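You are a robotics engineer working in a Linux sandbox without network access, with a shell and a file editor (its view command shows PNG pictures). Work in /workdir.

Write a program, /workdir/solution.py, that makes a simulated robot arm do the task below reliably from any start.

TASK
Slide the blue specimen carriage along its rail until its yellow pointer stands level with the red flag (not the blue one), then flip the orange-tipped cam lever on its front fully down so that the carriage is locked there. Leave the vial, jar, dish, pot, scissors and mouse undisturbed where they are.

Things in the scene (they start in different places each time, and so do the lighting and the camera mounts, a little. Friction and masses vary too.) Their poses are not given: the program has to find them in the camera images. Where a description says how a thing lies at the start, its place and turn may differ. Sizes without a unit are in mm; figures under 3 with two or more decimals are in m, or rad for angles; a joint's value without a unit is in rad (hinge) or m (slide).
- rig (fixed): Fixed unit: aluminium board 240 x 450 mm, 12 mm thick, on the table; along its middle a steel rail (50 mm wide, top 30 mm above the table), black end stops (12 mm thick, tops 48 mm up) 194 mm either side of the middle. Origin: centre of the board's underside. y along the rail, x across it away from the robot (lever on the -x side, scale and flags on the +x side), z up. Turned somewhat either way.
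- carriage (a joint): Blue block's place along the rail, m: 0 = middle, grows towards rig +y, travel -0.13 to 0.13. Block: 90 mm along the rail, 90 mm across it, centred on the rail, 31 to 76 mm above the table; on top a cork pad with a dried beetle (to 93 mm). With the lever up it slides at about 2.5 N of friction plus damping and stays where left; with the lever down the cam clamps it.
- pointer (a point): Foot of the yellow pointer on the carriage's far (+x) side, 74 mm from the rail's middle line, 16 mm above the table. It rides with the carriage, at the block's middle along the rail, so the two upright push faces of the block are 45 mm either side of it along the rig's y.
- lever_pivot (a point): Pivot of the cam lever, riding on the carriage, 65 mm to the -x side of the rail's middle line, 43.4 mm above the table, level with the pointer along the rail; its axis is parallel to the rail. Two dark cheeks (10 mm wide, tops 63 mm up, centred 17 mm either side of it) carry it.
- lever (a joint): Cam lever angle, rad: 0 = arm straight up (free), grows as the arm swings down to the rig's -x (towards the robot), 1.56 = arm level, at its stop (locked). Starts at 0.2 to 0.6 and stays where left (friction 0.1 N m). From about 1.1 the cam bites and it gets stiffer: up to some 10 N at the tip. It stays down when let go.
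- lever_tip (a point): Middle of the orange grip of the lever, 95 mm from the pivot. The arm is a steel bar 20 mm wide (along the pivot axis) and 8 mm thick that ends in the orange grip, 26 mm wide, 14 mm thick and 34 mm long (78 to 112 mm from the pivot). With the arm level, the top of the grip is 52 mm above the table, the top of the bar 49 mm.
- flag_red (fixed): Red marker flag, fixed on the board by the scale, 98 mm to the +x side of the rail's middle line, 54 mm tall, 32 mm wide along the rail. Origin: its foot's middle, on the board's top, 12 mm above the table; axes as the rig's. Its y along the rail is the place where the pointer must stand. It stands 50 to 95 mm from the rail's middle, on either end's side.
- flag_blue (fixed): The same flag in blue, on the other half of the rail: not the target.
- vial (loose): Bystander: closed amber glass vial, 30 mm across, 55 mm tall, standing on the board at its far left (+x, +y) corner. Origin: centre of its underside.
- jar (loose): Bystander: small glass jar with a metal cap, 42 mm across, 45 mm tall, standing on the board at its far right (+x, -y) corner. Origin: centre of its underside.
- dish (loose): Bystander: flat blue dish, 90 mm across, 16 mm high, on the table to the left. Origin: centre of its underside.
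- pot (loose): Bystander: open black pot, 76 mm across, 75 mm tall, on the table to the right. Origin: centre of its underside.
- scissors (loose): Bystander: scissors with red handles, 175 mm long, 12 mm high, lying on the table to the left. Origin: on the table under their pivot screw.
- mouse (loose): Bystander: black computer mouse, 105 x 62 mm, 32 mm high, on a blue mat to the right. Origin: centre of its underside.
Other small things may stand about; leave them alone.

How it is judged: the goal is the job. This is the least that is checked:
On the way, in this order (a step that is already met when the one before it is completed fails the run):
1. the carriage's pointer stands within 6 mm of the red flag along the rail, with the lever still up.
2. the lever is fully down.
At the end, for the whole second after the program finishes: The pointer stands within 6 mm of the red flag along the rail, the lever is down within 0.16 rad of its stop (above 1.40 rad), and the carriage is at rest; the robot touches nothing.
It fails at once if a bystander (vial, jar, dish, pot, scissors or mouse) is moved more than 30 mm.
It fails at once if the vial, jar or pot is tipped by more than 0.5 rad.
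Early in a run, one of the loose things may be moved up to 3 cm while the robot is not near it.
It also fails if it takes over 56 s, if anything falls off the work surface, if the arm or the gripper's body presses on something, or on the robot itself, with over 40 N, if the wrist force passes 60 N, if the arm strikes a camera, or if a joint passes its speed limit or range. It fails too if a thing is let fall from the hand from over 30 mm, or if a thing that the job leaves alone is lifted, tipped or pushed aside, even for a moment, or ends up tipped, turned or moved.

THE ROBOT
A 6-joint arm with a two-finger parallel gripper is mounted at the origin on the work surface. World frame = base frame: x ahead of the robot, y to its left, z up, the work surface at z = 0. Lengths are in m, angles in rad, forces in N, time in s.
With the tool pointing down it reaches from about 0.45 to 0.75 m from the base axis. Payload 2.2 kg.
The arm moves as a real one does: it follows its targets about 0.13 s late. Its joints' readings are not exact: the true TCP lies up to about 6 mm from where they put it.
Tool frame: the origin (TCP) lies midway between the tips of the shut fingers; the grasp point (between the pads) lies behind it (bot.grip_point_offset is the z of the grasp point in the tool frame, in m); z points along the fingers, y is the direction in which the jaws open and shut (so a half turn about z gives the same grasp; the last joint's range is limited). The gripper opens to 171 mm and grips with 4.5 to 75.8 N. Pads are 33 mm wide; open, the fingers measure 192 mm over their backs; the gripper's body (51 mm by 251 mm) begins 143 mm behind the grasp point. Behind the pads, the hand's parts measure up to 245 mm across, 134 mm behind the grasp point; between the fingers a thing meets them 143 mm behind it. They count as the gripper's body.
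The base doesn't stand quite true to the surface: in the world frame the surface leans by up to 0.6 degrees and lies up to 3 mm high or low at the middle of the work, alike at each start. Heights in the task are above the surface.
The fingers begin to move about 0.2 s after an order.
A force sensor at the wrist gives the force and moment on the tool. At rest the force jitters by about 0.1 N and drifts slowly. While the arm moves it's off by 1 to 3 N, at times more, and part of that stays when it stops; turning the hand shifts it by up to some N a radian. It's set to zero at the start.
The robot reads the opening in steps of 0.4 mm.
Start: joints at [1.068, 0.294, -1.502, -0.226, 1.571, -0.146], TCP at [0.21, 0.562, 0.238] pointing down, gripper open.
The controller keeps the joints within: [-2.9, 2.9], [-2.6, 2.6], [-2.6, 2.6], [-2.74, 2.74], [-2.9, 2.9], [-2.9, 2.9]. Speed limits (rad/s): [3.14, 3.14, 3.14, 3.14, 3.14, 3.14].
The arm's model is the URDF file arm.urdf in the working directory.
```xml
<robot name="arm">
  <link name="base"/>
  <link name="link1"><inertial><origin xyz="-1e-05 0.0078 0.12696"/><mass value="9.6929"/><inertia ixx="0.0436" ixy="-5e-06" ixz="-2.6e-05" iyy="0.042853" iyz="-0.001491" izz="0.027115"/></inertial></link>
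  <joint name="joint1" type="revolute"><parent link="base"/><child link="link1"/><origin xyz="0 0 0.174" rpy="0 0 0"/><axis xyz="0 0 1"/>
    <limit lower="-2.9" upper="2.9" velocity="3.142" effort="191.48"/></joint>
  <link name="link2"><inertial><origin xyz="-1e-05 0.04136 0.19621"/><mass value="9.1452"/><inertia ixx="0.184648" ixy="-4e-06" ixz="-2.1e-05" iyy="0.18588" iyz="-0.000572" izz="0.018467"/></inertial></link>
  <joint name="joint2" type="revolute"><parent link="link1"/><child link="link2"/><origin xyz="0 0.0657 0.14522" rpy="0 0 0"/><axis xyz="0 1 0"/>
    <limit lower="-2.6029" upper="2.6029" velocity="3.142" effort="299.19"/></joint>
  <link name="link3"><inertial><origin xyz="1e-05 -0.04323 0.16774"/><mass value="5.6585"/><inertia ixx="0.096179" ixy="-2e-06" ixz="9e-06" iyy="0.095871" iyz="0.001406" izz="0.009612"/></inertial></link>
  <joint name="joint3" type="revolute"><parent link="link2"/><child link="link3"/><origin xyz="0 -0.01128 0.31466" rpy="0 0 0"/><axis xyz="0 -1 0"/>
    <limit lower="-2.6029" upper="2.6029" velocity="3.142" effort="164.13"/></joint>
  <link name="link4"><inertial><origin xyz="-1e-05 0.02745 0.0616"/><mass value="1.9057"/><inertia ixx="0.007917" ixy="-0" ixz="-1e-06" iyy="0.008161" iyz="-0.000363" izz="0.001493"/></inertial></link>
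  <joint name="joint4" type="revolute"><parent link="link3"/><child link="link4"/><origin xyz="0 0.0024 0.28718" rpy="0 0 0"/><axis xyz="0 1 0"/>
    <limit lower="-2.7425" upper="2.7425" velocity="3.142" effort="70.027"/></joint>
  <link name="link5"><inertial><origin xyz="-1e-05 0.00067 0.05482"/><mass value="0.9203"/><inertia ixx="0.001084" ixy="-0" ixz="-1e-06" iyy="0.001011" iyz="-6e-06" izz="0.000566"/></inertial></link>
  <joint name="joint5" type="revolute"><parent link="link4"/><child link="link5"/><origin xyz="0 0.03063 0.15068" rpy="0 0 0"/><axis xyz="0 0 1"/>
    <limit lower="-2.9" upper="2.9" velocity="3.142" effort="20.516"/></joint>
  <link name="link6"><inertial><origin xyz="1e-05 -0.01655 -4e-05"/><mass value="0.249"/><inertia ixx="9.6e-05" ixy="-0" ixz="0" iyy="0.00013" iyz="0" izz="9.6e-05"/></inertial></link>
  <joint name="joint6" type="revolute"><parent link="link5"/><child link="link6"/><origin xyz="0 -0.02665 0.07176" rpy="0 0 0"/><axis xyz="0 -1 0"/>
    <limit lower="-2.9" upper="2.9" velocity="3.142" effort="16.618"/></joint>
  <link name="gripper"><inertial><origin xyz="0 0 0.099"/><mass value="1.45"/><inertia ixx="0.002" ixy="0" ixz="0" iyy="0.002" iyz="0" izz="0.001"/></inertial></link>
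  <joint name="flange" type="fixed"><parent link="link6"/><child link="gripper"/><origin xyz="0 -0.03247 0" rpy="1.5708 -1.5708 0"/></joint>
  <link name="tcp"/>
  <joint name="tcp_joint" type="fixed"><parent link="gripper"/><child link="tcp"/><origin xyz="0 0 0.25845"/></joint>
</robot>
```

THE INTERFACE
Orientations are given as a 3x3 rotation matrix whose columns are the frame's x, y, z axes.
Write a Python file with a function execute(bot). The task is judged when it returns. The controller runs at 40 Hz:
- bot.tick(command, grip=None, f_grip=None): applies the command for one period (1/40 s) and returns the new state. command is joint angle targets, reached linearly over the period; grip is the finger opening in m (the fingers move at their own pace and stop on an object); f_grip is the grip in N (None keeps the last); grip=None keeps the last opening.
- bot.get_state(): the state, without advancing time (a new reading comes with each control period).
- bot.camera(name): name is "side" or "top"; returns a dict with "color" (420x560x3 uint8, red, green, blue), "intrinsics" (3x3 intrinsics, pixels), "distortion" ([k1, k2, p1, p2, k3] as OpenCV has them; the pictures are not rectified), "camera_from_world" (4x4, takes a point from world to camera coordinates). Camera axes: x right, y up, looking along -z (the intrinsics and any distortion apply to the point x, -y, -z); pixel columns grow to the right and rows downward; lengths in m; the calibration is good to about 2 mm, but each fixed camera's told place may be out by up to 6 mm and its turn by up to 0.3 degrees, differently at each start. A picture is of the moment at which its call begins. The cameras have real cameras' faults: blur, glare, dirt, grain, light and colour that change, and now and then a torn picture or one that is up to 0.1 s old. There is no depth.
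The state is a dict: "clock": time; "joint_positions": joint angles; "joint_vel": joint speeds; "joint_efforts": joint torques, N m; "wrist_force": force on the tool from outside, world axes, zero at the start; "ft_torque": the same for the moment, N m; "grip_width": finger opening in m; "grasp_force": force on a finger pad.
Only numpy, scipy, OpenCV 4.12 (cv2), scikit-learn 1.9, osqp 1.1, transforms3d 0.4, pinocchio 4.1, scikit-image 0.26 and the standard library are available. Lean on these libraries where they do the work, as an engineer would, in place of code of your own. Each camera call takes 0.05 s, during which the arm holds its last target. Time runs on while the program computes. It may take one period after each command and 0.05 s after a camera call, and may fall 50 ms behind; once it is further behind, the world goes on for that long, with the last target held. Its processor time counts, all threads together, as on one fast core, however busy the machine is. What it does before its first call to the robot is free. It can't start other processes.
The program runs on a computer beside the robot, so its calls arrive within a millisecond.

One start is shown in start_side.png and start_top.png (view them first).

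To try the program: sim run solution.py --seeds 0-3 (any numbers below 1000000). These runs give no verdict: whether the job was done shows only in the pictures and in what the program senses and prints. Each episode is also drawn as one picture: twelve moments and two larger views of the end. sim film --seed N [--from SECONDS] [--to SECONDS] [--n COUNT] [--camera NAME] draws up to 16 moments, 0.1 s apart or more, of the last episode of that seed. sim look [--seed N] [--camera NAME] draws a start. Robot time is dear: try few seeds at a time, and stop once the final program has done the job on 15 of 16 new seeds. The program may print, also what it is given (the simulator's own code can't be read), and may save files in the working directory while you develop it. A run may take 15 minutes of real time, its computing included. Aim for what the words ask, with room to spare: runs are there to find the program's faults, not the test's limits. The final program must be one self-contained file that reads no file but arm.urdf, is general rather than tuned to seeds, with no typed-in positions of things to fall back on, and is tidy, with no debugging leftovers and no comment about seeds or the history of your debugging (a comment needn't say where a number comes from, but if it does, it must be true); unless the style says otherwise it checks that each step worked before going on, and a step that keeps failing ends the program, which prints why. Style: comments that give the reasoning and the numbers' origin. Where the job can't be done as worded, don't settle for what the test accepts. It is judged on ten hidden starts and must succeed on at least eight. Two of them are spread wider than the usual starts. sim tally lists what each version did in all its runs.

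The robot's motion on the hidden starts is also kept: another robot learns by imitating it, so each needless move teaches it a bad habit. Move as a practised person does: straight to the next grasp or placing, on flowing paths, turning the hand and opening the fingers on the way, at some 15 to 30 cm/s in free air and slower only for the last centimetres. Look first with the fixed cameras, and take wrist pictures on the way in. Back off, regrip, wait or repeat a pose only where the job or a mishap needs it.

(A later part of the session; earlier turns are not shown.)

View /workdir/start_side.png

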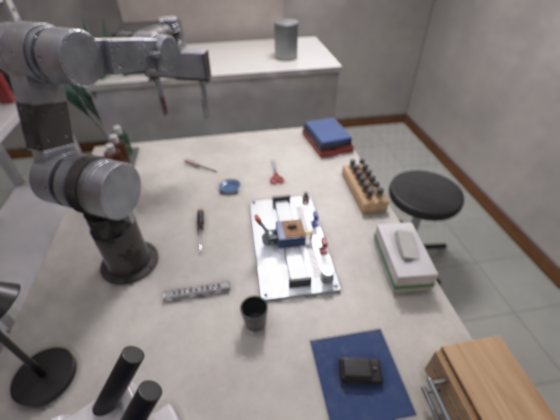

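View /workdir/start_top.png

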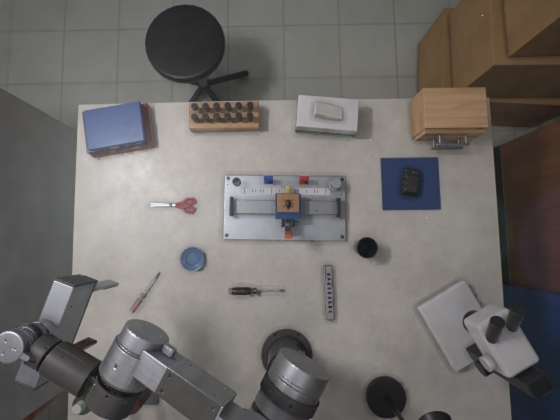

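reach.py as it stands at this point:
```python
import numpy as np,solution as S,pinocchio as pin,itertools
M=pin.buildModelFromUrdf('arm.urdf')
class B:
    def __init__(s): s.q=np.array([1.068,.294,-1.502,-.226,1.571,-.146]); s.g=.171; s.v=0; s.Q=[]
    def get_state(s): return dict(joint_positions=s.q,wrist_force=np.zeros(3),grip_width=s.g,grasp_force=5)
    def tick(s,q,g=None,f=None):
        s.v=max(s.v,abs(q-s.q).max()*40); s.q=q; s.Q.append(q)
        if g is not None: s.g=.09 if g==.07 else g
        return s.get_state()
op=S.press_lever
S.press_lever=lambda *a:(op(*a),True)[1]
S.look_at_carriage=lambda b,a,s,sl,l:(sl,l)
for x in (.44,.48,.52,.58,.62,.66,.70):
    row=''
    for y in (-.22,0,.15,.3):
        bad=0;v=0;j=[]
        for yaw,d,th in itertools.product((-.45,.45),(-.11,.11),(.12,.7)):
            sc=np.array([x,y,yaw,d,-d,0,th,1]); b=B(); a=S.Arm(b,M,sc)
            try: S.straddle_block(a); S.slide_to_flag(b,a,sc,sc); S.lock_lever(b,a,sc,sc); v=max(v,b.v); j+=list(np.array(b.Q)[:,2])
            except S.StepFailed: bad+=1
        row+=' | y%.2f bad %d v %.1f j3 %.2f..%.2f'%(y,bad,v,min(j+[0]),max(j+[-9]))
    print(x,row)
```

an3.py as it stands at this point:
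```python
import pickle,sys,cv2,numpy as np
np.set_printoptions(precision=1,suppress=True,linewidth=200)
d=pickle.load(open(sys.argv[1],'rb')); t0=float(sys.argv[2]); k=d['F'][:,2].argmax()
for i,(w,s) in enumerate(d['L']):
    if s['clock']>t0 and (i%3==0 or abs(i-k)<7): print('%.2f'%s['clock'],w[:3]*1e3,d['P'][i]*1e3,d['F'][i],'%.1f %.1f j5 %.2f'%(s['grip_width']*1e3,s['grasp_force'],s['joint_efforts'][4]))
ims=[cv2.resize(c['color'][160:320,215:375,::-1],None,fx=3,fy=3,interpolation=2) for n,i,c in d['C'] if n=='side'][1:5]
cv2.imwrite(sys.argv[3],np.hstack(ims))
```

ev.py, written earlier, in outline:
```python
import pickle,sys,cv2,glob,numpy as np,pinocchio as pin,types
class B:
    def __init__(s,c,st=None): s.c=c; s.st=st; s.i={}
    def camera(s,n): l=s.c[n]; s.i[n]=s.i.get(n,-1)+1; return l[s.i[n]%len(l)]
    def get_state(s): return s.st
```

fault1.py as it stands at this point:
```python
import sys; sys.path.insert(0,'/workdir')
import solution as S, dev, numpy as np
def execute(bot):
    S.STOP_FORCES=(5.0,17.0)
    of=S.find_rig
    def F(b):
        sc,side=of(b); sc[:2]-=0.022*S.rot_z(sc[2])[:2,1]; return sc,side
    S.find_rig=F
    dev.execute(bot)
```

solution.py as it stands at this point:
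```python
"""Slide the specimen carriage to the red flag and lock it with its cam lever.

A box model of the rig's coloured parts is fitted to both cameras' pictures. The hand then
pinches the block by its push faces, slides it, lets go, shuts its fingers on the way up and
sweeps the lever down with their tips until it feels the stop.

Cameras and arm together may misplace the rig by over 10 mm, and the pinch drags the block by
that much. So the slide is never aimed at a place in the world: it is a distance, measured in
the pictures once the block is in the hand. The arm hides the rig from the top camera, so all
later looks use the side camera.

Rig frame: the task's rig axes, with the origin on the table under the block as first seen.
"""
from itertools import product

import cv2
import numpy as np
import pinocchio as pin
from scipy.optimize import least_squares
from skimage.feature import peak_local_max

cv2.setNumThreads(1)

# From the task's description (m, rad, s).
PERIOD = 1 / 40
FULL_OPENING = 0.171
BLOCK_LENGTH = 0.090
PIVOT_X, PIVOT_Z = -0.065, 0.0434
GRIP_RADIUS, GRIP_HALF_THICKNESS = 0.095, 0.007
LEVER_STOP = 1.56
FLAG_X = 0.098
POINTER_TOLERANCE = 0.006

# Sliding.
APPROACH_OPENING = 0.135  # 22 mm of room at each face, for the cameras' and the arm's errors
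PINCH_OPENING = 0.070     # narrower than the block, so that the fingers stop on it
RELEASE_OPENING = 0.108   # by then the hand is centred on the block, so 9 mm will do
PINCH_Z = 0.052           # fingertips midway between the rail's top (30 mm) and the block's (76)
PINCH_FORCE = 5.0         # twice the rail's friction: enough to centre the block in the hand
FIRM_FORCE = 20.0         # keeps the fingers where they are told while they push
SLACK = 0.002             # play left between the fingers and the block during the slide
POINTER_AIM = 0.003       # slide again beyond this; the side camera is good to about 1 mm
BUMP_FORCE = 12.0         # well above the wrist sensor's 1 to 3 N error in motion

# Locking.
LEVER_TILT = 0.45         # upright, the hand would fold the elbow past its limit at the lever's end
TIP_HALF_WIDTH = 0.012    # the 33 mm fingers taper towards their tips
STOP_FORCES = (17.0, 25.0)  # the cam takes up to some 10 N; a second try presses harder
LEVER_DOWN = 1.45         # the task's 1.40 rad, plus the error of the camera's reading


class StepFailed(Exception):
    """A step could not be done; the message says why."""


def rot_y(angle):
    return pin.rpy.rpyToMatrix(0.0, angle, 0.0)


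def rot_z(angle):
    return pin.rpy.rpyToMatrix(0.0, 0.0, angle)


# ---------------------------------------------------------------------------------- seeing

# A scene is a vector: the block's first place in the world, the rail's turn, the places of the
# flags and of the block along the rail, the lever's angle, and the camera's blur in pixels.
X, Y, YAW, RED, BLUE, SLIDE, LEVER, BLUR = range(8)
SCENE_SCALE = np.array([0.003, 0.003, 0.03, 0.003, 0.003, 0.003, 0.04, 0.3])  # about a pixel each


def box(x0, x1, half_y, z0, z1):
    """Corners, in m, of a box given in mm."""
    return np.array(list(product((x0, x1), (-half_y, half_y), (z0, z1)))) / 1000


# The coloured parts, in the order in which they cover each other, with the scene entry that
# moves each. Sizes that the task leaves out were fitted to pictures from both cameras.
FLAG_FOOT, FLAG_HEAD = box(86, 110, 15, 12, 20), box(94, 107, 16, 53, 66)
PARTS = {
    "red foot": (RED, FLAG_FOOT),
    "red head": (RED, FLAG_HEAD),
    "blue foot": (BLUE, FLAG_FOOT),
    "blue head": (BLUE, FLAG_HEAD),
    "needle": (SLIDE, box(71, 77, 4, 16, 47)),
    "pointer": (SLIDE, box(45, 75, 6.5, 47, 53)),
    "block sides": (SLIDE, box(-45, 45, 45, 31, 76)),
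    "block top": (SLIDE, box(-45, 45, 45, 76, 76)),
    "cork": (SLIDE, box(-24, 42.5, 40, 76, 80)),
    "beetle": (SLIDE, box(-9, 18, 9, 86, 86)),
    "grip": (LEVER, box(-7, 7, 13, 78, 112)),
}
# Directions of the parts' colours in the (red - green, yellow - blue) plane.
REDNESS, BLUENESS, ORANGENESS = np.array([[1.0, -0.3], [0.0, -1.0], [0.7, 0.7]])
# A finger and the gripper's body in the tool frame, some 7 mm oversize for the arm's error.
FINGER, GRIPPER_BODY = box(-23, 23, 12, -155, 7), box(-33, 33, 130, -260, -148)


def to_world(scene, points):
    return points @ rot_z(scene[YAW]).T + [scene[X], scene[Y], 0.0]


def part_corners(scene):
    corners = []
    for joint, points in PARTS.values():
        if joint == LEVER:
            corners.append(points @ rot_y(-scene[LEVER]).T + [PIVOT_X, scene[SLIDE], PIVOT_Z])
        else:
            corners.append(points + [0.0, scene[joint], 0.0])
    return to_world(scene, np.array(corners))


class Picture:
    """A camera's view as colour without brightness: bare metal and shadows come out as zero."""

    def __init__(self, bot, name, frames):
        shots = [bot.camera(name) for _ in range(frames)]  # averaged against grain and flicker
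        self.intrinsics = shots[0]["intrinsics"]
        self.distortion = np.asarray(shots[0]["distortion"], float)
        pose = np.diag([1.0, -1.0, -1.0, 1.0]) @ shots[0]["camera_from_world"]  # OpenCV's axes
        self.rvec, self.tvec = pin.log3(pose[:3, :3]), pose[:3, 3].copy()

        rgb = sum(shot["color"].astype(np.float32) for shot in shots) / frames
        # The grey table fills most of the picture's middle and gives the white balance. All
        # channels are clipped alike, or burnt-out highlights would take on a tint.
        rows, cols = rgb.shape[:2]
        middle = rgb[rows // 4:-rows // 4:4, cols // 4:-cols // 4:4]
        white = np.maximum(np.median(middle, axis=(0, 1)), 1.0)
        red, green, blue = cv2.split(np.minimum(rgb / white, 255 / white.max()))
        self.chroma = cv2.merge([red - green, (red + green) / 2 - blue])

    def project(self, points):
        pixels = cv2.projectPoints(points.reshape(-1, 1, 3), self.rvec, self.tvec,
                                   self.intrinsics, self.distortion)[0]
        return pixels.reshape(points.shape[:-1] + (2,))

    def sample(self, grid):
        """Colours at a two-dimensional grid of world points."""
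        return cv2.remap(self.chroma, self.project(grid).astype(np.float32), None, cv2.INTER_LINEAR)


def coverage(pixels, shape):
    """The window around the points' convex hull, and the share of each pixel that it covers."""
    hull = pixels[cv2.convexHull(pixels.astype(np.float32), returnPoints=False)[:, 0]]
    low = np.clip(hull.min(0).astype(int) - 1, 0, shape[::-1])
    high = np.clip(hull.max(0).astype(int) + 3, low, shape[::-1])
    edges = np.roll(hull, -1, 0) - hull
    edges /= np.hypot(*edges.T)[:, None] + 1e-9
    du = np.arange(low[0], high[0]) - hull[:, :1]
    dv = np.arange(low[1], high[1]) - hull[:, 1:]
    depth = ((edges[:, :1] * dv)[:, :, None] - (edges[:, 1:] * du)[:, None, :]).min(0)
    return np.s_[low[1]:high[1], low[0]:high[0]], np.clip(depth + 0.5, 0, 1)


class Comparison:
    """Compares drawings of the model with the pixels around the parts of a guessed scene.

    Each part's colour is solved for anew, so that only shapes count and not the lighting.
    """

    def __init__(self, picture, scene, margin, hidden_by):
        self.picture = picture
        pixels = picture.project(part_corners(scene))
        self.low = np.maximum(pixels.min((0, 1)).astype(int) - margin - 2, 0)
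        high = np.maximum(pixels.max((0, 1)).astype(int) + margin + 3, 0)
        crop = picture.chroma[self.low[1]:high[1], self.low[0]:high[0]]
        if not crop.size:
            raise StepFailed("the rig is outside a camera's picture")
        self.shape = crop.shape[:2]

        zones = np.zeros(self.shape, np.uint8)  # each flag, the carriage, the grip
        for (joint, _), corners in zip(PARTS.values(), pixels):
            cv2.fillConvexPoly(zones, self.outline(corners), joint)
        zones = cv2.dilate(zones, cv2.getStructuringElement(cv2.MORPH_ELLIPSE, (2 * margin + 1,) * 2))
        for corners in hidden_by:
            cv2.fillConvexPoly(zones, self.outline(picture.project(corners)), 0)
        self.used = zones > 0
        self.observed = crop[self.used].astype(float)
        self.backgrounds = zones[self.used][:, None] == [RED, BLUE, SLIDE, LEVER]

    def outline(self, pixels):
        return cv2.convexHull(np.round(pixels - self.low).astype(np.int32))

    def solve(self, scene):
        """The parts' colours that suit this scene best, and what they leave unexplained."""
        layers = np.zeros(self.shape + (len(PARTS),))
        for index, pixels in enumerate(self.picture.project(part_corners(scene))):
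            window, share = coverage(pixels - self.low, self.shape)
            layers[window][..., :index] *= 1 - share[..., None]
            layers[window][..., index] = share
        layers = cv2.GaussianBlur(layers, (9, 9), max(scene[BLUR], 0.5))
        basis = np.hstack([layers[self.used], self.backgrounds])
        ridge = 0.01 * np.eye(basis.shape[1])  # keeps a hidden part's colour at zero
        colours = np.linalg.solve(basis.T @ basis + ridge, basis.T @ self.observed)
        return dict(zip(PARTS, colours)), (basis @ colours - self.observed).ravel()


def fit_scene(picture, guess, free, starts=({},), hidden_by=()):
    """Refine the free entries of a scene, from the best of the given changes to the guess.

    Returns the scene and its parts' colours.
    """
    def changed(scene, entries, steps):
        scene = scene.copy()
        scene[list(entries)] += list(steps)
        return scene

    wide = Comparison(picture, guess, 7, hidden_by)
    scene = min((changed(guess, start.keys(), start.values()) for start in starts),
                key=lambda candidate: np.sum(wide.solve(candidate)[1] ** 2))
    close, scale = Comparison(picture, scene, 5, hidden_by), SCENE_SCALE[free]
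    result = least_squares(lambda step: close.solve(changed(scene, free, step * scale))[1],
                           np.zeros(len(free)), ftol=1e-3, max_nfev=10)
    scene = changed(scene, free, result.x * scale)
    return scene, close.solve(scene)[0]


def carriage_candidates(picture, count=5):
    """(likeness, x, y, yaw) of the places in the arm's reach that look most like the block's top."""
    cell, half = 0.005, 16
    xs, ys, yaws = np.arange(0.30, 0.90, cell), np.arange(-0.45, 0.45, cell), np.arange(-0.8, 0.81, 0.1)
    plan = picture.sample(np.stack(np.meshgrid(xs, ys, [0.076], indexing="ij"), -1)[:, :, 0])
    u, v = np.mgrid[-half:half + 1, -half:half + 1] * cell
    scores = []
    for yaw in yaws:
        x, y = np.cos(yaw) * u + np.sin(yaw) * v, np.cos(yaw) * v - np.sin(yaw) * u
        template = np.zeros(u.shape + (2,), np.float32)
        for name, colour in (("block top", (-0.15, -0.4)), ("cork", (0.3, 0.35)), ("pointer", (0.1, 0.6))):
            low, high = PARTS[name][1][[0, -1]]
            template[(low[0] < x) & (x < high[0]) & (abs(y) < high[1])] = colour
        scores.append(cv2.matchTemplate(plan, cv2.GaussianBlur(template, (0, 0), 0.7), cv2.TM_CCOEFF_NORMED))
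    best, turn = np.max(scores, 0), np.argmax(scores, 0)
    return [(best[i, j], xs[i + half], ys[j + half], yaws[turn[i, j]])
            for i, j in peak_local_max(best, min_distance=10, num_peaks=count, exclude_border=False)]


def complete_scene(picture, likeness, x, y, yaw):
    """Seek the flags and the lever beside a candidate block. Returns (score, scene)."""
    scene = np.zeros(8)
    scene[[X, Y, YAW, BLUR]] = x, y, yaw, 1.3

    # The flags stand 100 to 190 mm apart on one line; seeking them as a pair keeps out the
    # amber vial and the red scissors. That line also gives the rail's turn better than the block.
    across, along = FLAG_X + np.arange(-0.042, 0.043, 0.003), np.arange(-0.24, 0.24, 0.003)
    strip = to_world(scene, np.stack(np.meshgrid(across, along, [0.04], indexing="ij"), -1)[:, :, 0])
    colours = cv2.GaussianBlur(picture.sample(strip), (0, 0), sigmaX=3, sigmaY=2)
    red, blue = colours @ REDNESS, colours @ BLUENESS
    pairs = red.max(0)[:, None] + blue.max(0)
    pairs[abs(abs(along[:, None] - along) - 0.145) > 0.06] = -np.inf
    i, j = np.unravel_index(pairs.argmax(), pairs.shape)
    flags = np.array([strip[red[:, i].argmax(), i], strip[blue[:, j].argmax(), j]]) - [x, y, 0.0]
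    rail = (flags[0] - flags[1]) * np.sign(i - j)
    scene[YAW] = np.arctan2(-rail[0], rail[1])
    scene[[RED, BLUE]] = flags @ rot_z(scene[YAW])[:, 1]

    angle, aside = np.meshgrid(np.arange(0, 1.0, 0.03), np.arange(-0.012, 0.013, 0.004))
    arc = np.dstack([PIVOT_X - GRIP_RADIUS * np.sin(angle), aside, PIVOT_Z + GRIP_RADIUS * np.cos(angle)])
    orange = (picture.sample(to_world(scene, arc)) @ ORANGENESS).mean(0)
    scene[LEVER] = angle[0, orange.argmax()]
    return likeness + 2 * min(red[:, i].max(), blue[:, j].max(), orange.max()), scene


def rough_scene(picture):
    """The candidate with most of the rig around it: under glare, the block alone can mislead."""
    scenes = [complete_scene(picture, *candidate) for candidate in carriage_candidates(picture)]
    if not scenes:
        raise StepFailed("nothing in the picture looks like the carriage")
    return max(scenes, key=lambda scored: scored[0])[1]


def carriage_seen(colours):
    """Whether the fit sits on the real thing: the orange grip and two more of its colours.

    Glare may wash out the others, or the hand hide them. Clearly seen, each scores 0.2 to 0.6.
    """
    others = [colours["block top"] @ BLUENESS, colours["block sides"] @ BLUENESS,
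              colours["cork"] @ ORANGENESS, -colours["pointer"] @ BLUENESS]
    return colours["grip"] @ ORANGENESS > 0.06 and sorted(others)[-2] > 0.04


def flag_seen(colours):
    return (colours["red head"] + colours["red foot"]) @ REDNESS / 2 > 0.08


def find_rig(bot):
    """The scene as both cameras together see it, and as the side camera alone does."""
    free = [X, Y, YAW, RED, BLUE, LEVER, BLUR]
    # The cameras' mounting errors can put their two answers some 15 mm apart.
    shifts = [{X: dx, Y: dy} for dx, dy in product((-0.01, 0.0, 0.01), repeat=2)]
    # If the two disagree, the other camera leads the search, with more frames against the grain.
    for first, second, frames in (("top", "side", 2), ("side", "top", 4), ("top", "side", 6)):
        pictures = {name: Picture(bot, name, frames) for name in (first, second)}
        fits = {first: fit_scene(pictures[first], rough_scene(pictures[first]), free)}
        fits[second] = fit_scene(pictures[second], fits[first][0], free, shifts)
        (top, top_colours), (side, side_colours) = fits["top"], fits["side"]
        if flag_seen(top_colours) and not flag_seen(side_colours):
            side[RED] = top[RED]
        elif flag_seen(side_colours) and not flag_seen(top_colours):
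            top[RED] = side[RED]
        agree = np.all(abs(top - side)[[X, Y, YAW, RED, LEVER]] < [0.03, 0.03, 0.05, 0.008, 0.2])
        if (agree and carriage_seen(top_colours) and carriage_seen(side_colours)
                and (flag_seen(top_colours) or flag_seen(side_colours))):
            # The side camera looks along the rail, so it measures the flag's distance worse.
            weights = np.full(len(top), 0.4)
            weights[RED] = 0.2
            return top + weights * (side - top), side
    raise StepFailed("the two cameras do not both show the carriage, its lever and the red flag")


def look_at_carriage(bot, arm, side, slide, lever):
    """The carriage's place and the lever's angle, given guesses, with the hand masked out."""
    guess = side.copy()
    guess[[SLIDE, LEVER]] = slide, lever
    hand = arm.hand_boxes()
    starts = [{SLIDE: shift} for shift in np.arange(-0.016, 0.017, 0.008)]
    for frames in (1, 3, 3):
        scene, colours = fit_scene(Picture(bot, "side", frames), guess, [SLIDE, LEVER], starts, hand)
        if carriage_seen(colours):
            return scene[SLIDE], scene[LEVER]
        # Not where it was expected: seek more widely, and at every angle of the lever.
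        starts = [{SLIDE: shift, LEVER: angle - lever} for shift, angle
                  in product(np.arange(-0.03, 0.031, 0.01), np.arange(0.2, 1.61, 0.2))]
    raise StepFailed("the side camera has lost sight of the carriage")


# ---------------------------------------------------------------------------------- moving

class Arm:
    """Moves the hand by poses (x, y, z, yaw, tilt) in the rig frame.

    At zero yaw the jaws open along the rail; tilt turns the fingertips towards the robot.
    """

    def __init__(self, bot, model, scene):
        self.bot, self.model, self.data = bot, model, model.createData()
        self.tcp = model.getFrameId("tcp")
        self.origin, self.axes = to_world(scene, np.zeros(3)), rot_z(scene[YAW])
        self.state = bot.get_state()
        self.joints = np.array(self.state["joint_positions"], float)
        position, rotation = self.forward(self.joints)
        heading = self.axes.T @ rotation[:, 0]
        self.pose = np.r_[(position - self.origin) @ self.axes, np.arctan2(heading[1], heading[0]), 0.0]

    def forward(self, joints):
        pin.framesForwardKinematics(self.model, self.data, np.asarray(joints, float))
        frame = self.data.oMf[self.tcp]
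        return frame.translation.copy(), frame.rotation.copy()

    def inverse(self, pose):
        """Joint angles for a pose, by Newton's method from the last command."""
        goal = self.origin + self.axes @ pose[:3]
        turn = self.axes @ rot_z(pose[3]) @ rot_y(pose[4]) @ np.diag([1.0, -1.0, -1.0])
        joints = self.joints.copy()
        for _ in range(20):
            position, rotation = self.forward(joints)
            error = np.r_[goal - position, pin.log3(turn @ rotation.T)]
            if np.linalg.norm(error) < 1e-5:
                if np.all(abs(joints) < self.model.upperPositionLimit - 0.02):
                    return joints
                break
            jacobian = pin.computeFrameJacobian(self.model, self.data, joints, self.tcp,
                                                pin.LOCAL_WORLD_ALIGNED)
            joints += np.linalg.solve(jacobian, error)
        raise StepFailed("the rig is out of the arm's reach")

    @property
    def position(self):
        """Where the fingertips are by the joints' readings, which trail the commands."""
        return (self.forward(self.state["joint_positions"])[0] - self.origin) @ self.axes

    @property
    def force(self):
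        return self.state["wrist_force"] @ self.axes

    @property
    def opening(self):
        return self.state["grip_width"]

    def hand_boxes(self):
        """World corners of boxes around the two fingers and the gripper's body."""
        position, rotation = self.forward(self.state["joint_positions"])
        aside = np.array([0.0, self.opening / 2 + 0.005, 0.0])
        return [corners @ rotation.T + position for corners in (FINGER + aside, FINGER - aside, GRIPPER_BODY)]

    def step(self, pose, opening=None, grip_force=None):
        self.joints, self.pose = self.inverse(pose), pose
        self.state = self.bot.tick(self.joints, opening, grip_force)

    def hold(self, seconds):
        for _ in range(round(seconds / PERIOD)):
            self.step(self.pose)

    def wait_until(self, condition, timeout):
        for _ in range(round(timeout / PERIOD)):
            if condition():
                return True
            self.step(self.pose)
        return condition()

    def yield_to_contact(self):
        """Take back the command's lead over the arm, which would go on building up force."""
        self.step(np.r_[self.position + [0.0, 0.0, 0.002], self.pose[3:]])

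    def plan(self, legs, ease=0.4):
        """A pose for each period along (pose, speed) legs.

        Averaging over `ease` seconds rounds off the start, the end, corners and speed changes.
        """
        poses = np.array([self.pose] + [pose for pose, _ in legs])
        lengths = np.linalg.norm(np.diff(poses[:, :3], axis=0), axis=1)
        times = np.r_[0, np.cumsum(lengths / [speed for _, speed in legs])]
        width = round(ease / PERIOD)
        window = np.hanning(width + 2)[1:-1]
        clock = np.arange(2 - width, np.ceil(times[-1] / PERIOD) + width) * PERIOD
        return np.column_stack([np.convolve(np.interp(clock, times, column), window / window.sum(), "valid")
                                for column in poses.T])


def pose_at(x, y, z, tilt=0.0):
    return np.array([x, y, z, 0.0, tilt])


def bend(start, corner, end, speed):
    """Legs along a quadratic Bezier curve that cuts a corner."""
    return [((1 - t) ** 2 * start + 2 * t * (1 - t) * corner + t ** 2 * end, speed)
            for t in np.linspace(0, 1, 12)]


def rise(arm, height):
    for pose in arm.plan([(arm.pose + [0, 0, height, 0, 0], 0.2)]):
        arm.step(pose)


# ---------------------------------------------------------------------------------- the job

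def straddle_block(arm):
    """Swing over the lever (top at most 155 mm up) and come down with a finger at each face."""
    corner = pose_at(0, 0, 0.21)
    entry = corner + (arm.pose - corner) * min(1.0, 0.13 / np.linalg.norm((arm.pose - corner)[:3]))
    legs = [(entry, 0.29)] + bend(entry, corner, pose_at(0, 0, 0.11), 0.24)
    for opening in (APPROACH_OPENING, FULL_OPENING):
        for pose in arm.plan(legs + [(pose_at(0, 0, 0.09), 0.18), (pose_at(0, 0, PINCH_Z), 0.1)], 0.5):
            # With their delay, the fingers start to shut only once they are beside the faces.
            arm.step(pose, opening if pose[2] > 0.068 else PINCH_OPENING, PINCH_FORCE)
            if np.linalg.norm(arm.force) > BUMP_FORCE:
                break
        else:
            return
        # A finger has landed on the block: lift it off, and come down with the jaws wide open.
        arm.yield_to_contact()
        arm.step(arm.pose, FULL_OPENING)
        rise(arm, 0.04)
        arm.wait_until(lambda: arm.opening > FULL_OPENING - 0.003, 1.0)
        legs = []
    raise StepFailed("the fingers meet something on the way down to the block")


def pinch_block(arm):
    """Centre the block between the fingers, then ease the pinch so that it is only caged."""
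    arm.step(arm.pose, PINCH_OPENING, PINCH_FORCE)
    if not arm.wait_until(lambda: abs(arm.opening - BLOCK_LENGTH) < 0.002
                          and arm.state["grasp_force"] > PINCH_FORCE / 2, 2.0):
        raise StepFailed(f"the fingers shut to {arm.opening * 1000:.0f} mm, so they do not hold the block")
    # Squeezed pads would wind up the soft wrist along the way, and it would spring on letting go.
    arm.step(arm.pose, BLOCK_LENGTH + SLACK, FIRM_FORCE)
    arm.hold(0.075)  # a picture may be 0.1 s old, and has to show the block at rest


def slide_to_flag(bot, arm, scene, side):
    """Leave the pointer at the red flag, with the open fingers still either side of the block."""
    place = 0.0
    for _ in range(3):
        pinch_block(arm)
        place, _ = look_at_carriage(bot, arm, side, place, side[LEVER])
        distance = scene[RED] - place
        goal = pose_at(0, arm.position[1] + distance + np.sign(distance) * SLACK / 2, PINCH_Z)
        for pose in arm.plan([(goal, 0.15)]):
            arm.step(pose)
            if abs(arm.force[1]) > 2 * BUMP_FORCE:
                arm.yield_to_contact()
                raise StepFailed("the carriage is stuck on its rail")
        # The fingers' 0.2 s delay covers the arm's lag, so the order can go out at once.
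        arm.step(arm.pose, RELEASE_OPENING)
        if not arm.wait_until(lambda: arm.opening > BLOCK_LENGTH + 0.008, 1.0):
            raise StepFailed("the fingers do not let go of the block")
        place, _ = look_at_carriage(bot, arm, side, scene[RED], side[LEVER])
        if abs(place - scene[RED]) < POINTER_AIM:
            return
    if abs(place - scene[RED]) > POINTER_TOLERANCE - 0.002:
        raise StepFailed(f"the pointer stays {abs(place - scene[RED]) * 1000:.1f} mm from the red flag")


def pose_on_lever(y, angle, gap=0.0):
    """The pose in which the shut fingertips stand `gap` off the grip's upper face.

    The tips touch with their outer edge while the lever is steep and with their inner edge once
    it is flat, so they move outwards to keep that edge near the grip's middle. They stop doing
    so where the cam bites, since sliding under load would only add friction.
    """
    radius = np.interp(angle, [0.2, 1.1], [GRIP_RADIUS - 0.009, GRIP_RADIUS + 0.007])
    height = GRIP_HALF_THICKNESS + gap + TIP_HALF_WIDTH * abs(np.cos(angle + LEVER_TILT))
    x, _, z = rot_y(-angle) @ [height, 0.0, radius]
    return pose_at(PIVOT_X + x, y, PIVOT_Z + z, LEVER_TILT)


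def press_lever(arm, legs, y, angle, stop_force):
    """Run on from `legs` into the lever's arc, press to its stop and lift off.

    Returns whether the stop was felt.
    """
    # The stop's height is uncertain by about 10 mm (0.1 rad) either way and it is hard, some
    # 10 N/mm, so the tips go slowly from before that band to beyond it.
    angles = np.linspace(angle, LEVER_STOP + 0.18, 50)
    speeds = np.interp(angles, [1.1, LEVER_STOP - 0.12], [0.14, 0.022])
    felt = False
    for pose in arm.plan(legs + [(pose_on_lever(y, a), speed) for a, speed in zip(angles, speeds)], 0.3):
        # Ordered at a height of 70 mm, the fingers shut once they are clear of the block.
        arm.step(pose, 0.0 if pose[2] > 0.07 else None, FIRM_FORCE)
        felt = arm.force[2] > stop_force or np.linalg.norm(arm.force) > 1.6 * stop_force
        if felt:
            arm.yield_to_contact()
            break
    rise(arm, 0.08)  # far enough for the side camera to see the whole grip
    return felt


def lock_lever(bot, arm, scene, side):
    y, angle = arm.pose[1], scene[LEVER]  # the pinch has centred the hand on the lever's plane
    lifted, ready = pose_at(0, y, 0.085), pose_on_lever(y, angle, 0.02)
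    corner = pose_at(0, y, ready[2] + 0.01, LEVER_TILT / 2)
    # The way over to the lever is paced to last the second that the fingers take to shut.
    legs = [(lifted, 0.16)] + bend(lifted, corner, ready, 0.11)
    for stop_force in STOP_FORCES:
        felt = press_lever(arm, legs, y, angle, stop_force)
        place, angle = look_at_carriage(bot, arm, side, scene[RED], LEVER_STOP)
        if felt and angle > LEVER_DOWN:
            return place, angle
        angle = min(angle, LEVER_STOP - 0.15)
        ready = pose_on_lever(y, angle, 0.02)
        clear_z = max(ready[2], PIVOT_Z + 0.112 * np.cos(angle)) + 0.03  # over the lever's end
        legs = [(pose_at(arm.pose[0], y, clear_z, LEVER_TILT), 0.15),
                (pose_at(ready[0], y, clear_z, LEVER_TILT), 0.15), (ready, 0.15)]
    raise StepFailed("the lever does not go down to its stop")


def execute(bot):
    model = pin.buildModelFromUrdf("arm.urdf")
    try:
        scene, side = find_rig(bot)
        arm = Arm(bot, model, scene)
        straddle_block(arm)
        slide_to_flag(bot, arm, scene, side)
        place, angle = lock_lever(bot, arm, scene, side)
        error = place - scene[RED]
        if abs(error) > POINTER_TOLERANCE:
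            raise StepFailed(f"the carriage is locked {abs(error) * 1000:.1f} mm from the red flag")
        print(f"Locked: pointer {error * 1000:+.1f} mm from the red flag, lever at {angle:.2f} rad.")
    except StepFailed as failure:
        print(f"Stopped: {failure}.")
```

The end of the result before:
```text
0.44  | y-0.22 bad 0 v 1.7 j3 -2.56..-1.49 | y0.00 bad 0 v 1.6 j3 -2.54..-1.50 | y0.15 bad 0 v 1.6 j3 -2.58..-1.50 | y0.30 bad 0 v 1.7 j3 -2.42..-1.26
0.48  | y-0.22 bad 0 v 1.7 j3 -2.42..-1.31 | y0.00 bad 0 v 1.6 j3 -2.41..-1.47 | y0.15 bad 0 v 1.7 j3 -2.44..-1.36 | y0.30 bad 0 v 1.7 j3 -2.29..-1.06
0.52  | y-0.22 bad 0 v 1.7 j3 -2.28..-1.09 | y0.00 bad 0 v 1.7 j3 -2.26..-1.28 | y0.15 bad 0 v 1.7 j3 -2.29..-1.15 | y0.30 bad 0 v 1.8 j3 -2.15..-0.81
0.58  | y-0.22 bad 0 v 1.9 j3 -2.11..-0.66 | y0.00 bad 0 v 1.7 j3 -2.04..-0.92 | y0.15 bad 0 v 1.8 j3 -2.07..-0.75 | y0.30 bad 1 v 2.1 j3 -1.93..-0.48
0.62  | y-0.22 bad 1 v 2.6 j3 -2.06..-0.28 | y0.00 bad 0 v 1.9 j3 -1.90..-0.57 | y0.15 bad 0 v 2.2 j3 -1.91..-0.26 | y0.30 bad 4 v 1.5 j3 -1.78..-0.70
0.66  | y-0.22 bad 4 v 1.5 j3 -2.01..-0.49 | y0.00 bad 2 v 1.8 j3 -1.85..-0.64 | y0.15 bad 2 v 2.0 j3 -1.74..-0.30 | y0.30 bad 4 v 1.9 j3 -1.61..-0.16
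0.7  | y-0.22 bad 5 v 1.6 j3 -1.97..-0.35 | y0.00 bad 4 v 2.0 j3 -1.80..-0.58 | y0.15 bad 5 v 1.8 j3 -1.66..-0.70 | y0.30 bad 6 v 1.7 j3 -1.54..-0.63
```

```bash
cd /workdir; python3 - <<'E'
s=open('solution.py').read()
def R(a,b):
    global s
    assert s.count(a)==1,a
    s=s.replace(a,b)
R('''    The tips touch with their outer edge while the lever is steep and with their inner edge once
    it is flat, so they move outwards to keep that edge near the grip's middle. They stop doing
    so where the cam bites, since sliding under load would only add friction.
    """
    radius = np.interp(angle, [0.2, 1.1], [GRIP_RADIUS - 0.009, GRIP_RADIUS + 0.007])
    height = GRIP_HALF_THICKNESS + gap + TIP_HALF_WIDTH * abs(np.cos(angle + LEVER_TILT))
    x, _, z = rot_y(-angle) @ [height, 0.0, radius]
    return pose_at(PIVOT_X + x, y, PIVOT_Z + z, LEVER_TILT)
''','''    The hand tilts as it nears the robot, which keeps the wrist at a comfortable reach. The tips
    touch with their outer edge while the lever is steep and with their inner edge once it is
    flat, so they move outwards to keep that edge near the grip's middle. Both changes end where
    the cam bites, since sliding under load would only add friction.
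    """
    tilt = np.interp(angle, [0.0, CAM_BITES], [0.0, LEVER_TILT])
    radius = np.interp(angle, [0.2, CAM_BITES], [GRIP_RADIUS - 0.009, GRIP_RADIUS + 0.007])
    height = GRIP_HALF_THICKNESS + gap + TIP_HALF_WIDTH * abs(np.cos(angle + tilt))
    x, _, z = rot_y(-angle) @ [height, 0.0, radius]
    return pose_at(PIVOT_X + x, y, PIVOT_Z + z, tilt)
''')
R("LEVER_STOP = 1.56\n","CAM_BITES, LEVER_STOP = 1.1, 1.56\n")
R("[1.1, LEVER_STOP - 0.12]","[CAM_BITES, LEVER_STOP - 0.12]")
R('''    corner = pose_at(0, y, ready[2] + 0.01, LEVER_TILT / 2)
    # The way over to the lever is paced to last the second that the fingers take to shut.
    legs = [(lifted, 0.16)] + bend(lifted, corner, ready, 0.11)
''','''    corner = pose_at(0, y, ready[2] + 0.01, ready[4] / 2)
    # The way up and over to the lever is paced by the time that the fingers take to shut.
    speed = (corner[2] - lifted[2] + abs(ready[0])) / SHUTTING_TIME
    legs = [(lifted, 0.16)] + bend(lifted, corner, ready, speed)
''')
R("STOP_FORCES =","SHUTTING_TIME = 1.0       # 0.2 s of delay, then 108 mm at the measured 127 mm/s\nSTOP_FORCES =")
R('''        legs = [(pose_at(arm.pose[0], y, clear_z, LEVER_TILT), 0.15),
                (pose_at(ready[0], y, clear_z, LEVER_TILT), 0.15), (ready, 0.15)]
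''','''        legs = [(pose_at(arm.pose[0], y, clear_z, arm.pose[4]), 0.15),
                (pose_at(ready[0], y, clear_z, ready[4]), 0.15), (ready, 0.15)]
''')
open('solution.py','w').write(s)
E
python3 reach.py; sed -i 's/S.STOP_FORCES=(5.0,17.0)/pass/; s/sc\[:2\]-=0.022/sc[:2]+=0.024/; s/dev.execute/S.execute/' fault1.py; sim run fault1.py --seeds 12 | grep -v drawn;  rm logs/d_*; sim run dev.py --seeds 4,5,15,19 | grep -v drawn
```

```text
0.44  | y-0.22 bad 0 v 1.4 j3 -2.56..-1.50 | y0.00 bad 0 v 1.6 j3 -2.54..-1.50 | y0.15 bad 0 v 1.6 j3 -2.58..-1.50 | y0.30 bad 0 v 1.4 j3 -2.42..-1.50
0.48  | y-0.22 bad 0 v 1.4 j3 -2.42..-1.50 | y0.00 bad 0 v 1.5 j3 -2.41..-1.50 | y0.15 bad 0 v 1.5 j3 -2.44..-1.50 | y0.30 bad 0 v 1.3 j3 -2.29..-1.36
0.52  | y-0.22 bad 0 v 1.3 j3 -2.28..-1.41 | y0.00 bad 0 v 1.5 j3 -2.26..-1.50 | y0.15 bad 0 v 1.4 j3 -2.29..-1.50 | y0.30 bad 0 v 1.3 j3 -2.15..-1.18
0.58  | y-0.22 bad 0 v 1.3 j3 -2.11..-1.12 | y0.00 bad 0 v 1.4 j3 -2.06..-1.43 | y0.15 bad 0 v 1.3 j3 -2.07..-1.25 | y0.30 bad 0 v 1.3 j3 -1.93..-0.84
0.62  | y-0.22 bad 0 v 1.3 j3 -2.06..-0.87 | y0.00 bad 0 v 1.3 j3 -1.92..-1.23 | y0.15 bad 0 v 1.3 j3 -1.92..-1.03 | y0.30 bad 0 v 1.3 j3 -1.78..-0.50
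0.66  | y-0.22 bad 0 v 1.3 j3 -2.01..-0.52 | y0.00 bad 0 v 1.3 j3 -1.85..-0.99 | y0.15 bad 0 v 1.3 j3 -1.77..-0.74 | y0.30 bad 1 v 1.3 j3 -1.63..-0.14
0.7  | y-0.22 bad 1 v 1.4 j3 -1.97..-0.19 | y0.00 bad 0 v 1.3 j3 -1.80..-0.67 | y0.15 bad 0 v 1.4 j3 -1.66..-0.24 | y0.30 bad 2 v 1.5 j3 -1.54..-0.39
seed 12: stopped at 3.03 s: the force at the wrist passed 60 N (3.03 s, 0.17 s of it while the program computed)
  peaks (forces smoothed over 0.04 s; joint_speed as a share of its limit): {'wrist_N': 66.95, 'joint_speed': 0.39}
1 run
seed 4: ran (13.48 s, 0.43 s of it while the program computed)
  peaks (forces smoothed over 0.04 s; joint_speed as a share of its limit): {'wrist_N': 22.29, 'joint_speed': 0.3}
  printed:
    Locked: pointer +0.2 mm from the red flag, lever at 1.53 rad.
    T 10.0 flag -76.2 lever0 0.39 yaw -0.21 looks [('0.2', '0.38', 'y -1.2'), ('-76.5', '0.38', 'y -79.9'), ('-76.0', '1.53', 'y -78.9')] TOP err -0.0 lever 1.66
    stop at [-165.4  -79.    55.7] F [-3.   1.4 25.9]
seed 5: ran (12.65 s, 0.62 s of it while the program computed)
  peaks (forces smoothed over 0.04 s; joint_speed as a share of its limit): {'wrist_N': 24.55, 'joint_speed': 0.31}
  printed:
    Locked: pointer +4.7 mm from the red flag, lever at 1.59 rad.
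    T 9.8 flag 73.6 lever0 0.26 yaw -0.12 looks [('0.9', '0.26', 'y -1.5'), ('74.5', '0.26', 'y 73.3'), ('78.2', '1.59', 'y 72.8')] TOP err 2.9 lever 1.61
    stop at [-165.9   72.6   55.7] F [-4.2 -4.5 26.9]
seed 15: ran (12.48 s, 0.48 s of it while the program computed)
  peaks (forces smoothed over 0.04 s; joint_speed as a share of its limit): {'wrist_N': 24.16, 'joint_speed': 0.33}
  printed:
    Locked: pointer -0.5 mm from the red flag, lever at 1.55 rad.
    T 9.5 flag 64.9 lever0 0.21 yaw -0.23 looks [('2.6', '0.23', 'y -1.6'), ('65.4', '0.23', 'y 62.9'), ('64.3', '1.55', 'y 62.5')] TOP err -0.0 lever 1.56
    stop at [-165.8   62.3   55.8] F [-4.8 -4.8 27.2]
seed 19: ran (12.74 s, 0.32 s of it while the program computed)
  peaks (forces smoothed over 0.04 s; joint_speed as a share of its limit): {'wrist_N': 23.62, 'joint_speed': 0.3}
  printed:
    Locked: pointer +1.2 mm from the red flag, lever at 1.57 rad.
    T 9.6 flag 71.7 lever0 0.54 yaw -0.22 looks [('6.6', '0.55', 'y -1.4'), ('72.6', '0.56', 'y 66.1'), ('72.9', '1.57', 'y 65.3')] TOP err 0.9 lever 1.62
    stop at [-166.1   65.2   55.9] F [-6.6 -1.8 25.9]
4 run
```

```bash
cd /workdir; ls logs; python3 an4.py logs/d_575*; python3 an3.py logs/d_575* 5.3 z1.png | head -60; python3 -c "
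from ev import *
run('base',[])"
```

View /workdir/z.png

```text
d_512_78.pkl
d_575_123.pkl
d_607_-5.pkl
d_614_-26.pkl
e1_596.pkl
logs/d_575_123.pkl flag 73.6 side 75.1
   143 0.9 0.26 {'pointer': [0.09, 0.26], 'block sides': [-0.04, -0.15], 'block top': [-0.11, -0.35], 'cork': [0.17, 0.23], 'grip': [0.17, 0.13]}
   190 74.5 0.26 {'pointer': [0.09, 0.23], 'block sides': [-0.05, -0.15], 'block top': [-0.1, -0.35], 'cork': [0.16, 0.23], 'grip': [0.16, 0.13]}
   351 78.2 1.59 {'pointer': [0.06, 0.4], 'block sides': [-0.05, -0.18], 'block top': [-0.09, -0.32], 'cork': [0.19, 0.28], 'grip': [0.16, 0.16]}
5.33 [ 0.  72.1 52. ] [-1.  71.6 51.2] [ 3.1 -1.9  1.3] 92.2 1.2 j5 0.90
5.40 [ 0.  72.1 52. ] [-1.  72.3 51.2] [ 2.8 -2.6  0.4] 92.2 1.2 j5 0.69
5.47 [ 0.  72.1 52. ] [-0.9 72.3 51.2] [ 3.1 -2.5 -0.4] 92.2 1.0 j5 0.53
5.55 [ 0.  72.1 52. ] [-1.1 72.7 51.2] [ 2.4 -1.1 -0.6] 92.9 0.0 j5 0.36
5.62 [ 0.  72.1 52. ] [-1.4 73.3 51.1] [ 1.1 -0.1 -0.5] 99.7 0.0 j5 -0.24
5.75 [ 0.  72.1 52.6] [-0.9 72.8 51.4] [ 1.7 -0.5 -0.2] 107.3 0.0 j5 -0.14
5.83 [ 0.  72.1 56.9] [-0.8 72.6 51.5] [ 1.8 -0.6  0.1] 108.0 0.0 j5 -0.20
5.90 [-0.  72.1 66.2] [-2.  72.  52.4] [ 1.3 -0.7 -1.4] 108.0 0.0 j5 -0.15
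5.97 [-0.  72.1 77.6] [-2.7 71.8 58.2] [ 0.9 -0.4 -1.9] 108.0 0.0 j5 -0.20
6.05 [-0.2 72.1 88. ] [-1.3 72.2 69.8] [ 2.  -0.9 -0.4] 108.0 0.0 j5 -0.11
6.12 [-0.8 72.1 96.9] [-0.1 72.6 82.1] [1.1 0.2 0.3] 108.0 0.0 j5 0.17
6.20 [ -2.   72.1 105.3] [-0.2 72.8 92.3] [ 0.8 -0.7  0.4] 103.0 0.0 j5 0.23
6.28 [ -4.2  72.1 113.4] [ -1.3  72.7 100.9] [ 0.9  0.1 -0.4] 94.3 0.0 j5 0.22
6.35 [ -7.5  72.1 121. ] [ -3.2  72.6 108.9] [ 1.7 -0.7 -0.5] 85.0 0.0 j5 0.17
6.42 [-12.3  72.1 127.8] [ -5.8  72.6 116.8] [ 1.6 -0.1 -0.5] 75.2 0.0 j5 0.18
6.50 [-18.6  72.1 133. ] [ -9.6  72.5 124.1] [ 2.5 -0.4 -0.1] 65.9 0.0 j5 0.23
6.58 [-26.1  72.1 136.5] [-14.5  72.1 130.5] [ 2.1 -0.9  0.3] 56.5 0.0 j5 0.21
6.65 [-34.2  72.1 138. ] [-20.9  72.  135.3] [ 2.2 -0.4  0.4] 46.8 0.0 j5 0.31
6.72 [-42.7  72.1 138. ] [-27.8  72.3 138.9] [ 1.5 -1.1  1.6] 37.4 0.0 j5 0.23
6.80 [-51.6  72.1 136.7] [-36.1  72.4 139.7] [ 1.5 -0.8  0.4] 27.7 0.0 j5 0.20
6.88 [-61.3  72.1 134.6] [-45.6  72.1 138.1] [ 2.   0.4 -0.2] 18.4 0.0 j5 0.27
6.95 [-71.6  72.1 133. ] [-56.2  71.8 135.5] [ 1.7  0.2 -1. ] 8.6 0.0 j5 0.29
7.03 [-82.   72.1 132.3] [-66.8  72.  133.4] [ 1.8 -0.2 -1.2] 1.8 0.6 j5 0.26
7.10 [-92.4  72.1 131.3] [-76.6  71.9 132.9] [ 2.3 -0.5 -0.3] 0.4 0.6 j5 0.46
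7.17 [-102.6   72.1  129.1] [-86.9  71.9 131.9] [ 1.6 -0.3 -0.1] 0.4 0.6 j5 0.53
7.25 [-112.5   72.1  125.7] [-96.6  72.2 130.9] [ 2.6 -1.2  0.5] 0.4 0.5 j5 0.56
7.33 [-121.9   72.1  121.3] [-105.7   72.6  129.1] [ 3.  -0.4  1.1] 0.4 0.5 j5 0.47
7.40 [-130.9   72.1  115.9] [-115.4   72.6  125.2] [ 3.3 -1.6  0.4] 0.4 0.5 j5 0.44
7.47 [-139.2   72.1  109.5] [-124.8   72.6  120.2] [ 3.  -0.3  0.5] 0.4 0.4 j5 0.44
7.55 [-146.7   72.1  102.3] [-133.5   72.6  114.4] [ 1.8 -0.6  0.7] 0.4 0.4 j5 0.45
7.62 [-152.8   72.1   94.7] [-141.2   72.6  107.7] [ 2.8 -0.9 -0.1] 0.4 0.4 j5 0.48
7.70 [-157.1   72.1   87.6] [-147.8   72.5  100. ] [ 3.3 -0.8 -0.1] 0.4 0.4 j5 0.47
7.78 [-159.8   72.1   81.7] [-153.4   72.3   92.2] [ 3.2  0.5 -0.2] 0.4 0.5 j5 0.34
7.85 [-161.6   72.1   77.2] [-157.1   72.3   85.8] [ 2.9 -0.6  2.3] 0.4 2.0 j5 0.16
7.92 [-162.8   72.1   73.8] [-159.4   72.3   81. ] [ 3.1 -0.2  4.2] 0.4 2.6 j5 0.24
8.00 [-163.7   72.1   71.2] [-161.    72.3   77.2] [ 3.2 -0.   5. ] 0.4 3.0 j5 0.28
8.07 [-164.2   72.1   69.2] [-162.1   72.3   74.1] [ 2.8 -0.3  6.1] 0.4 3.2 j5 0.33
8.15 [-164.7   72.1   67.5] [-162.8   72.3   71.7] [ 2.3 -0.5  6.4] 0.4 3.4 j5 0.28
8.22 [-165.1   72.1   65.9] [-163.4   72.3   69.8] [ 2.1 -0.6  6.3] 0.4 3.4 j5 0.31
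8.30 [-165.5   72.1   64.2] [-163.8   72.3   68.1] [ 1.8 -0.6  6.8] 0.4 3.5 j5 0.26
8.38 [-165.8   72.1   62.6] [-164.2   72.3   66.4] [ 2.  -1.1  6.3] 0.4 3.5 j5 0.33
8.45 [-166.1   72.1   61. ] [-164.6   72.3   64.8] [ 1.9 -0.6  6.7] 0.4 3.5 j5 0.34
8.53 [-166.4   72.1   59.4] [-164.9   72.3   63.2] [ 1.8 -0.7  6.6] 0.4 3.5 j5 0.34
8.60 [-166.7   72.1   57.8] [-165.2   72.3   61.6] [ 1.7 -0.2  6.8] 0.4 3.5 j5 0.38
8.68 [-166.9   72.1   56.1] [-165.5   72.3   60. ] [ 2.1 -0.6  6.6] 0.4 3.4 j5 0.36
8.75 [-167.1   72.1   54.5] [-165.7   72.3   58.3] [ 2.2 -0.8  6.5] 0.4 3.4 j5 0.34
8.78 [-167.2   72.1   53.9] [-165.8   72.3   57.8] [ 2.1 -0.7  6.6] 0.4 3.4 j5 0.30
8.80 [-167.3   72.1   53.4] [-165.9   72.3   57.2] [ 1.9 -0.6  6.5] 0.4 3.4 j5 0.34
8.82 [-167.3   72.1   52.9] [-165.9   72.3   56.7] [ 1.  -1.2 10.8] 0.4 5.9 j5 0.34
8.85 [-167.4   72.1   52.3] [-165.8   72.4   56.4] [-1.1 -2.7 15.9] 0.4 8.1 j5 0.29
8.88 [-167.4   72.1   51.8] [-165.8   72.4   56.2] [-3.  -3.4 19.6] 0.4 9.7 j5 0.34
8.90 [-165.8   72.4   58.2] [-165.8   72.5   56. ] [-4.2 -4.3 23.6] 0.4 11.9 j5 0.28
8.93 [-165.8   72.4   58.3] [-165.9   72.6   55.7] [-4.2 -4.5 26.9] 0.4 14.0 j5 0.31
8.95 [-165.8   72.4   58.4] [-165.9   72.5   55.8] [-3.3 -3.7 23.3] 0.4 12.1 j5 0.27
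8.97 [-165.8   72.4   58.6] [-165.8   72.5   56.2] [-0.8 -2.7 15.5] 0.4 7.9 j5 0.27
9.00 [-165.8   72.4   59.1] [-165.8   72.4   56.6] [ 1.6 -1.5  7.6] 0.4 3.9 j5 0.24
9.03 [-165.8   72.4   60. ] [-165.8   72.3   56.9] [ 3.2 -0.3  2.2] 0.4 1.2 j5 0.20
9.05 [-165.8   72.4   61.4] [-166.1   72.3   57.2] [ 2.5 -0.1  0.2] 0.4 0.0 j5 0.30
9.07 [-165.8   72.4   63.3] [-166.6   72.1   57.4] [ 2.  -0.4 -0.3] 0.4 0.0 j5 0.24
9.12 [-165.8   72.4   68.9] [-167.9   71.8   58.2] [ 1.6  0.6 -1.1] 0.4 0.0 j5 0.24
base
[[ 0.5 -2.  -0.  -0.2 -0.4  0.9]
 [-0.6  1.8  0.3  0.2  0.4  0.8]
 [-0.2  1.9 -0.9 -2.5 -0.4  1.6]
 [ 0.   2.9  0.9 -0.   1.   1.2]
 [-0.1  0.   0.1  0.4  0.1  0.2]
 [-1.2  2.5  0.7 -3.  -0.2  2.1]]
```

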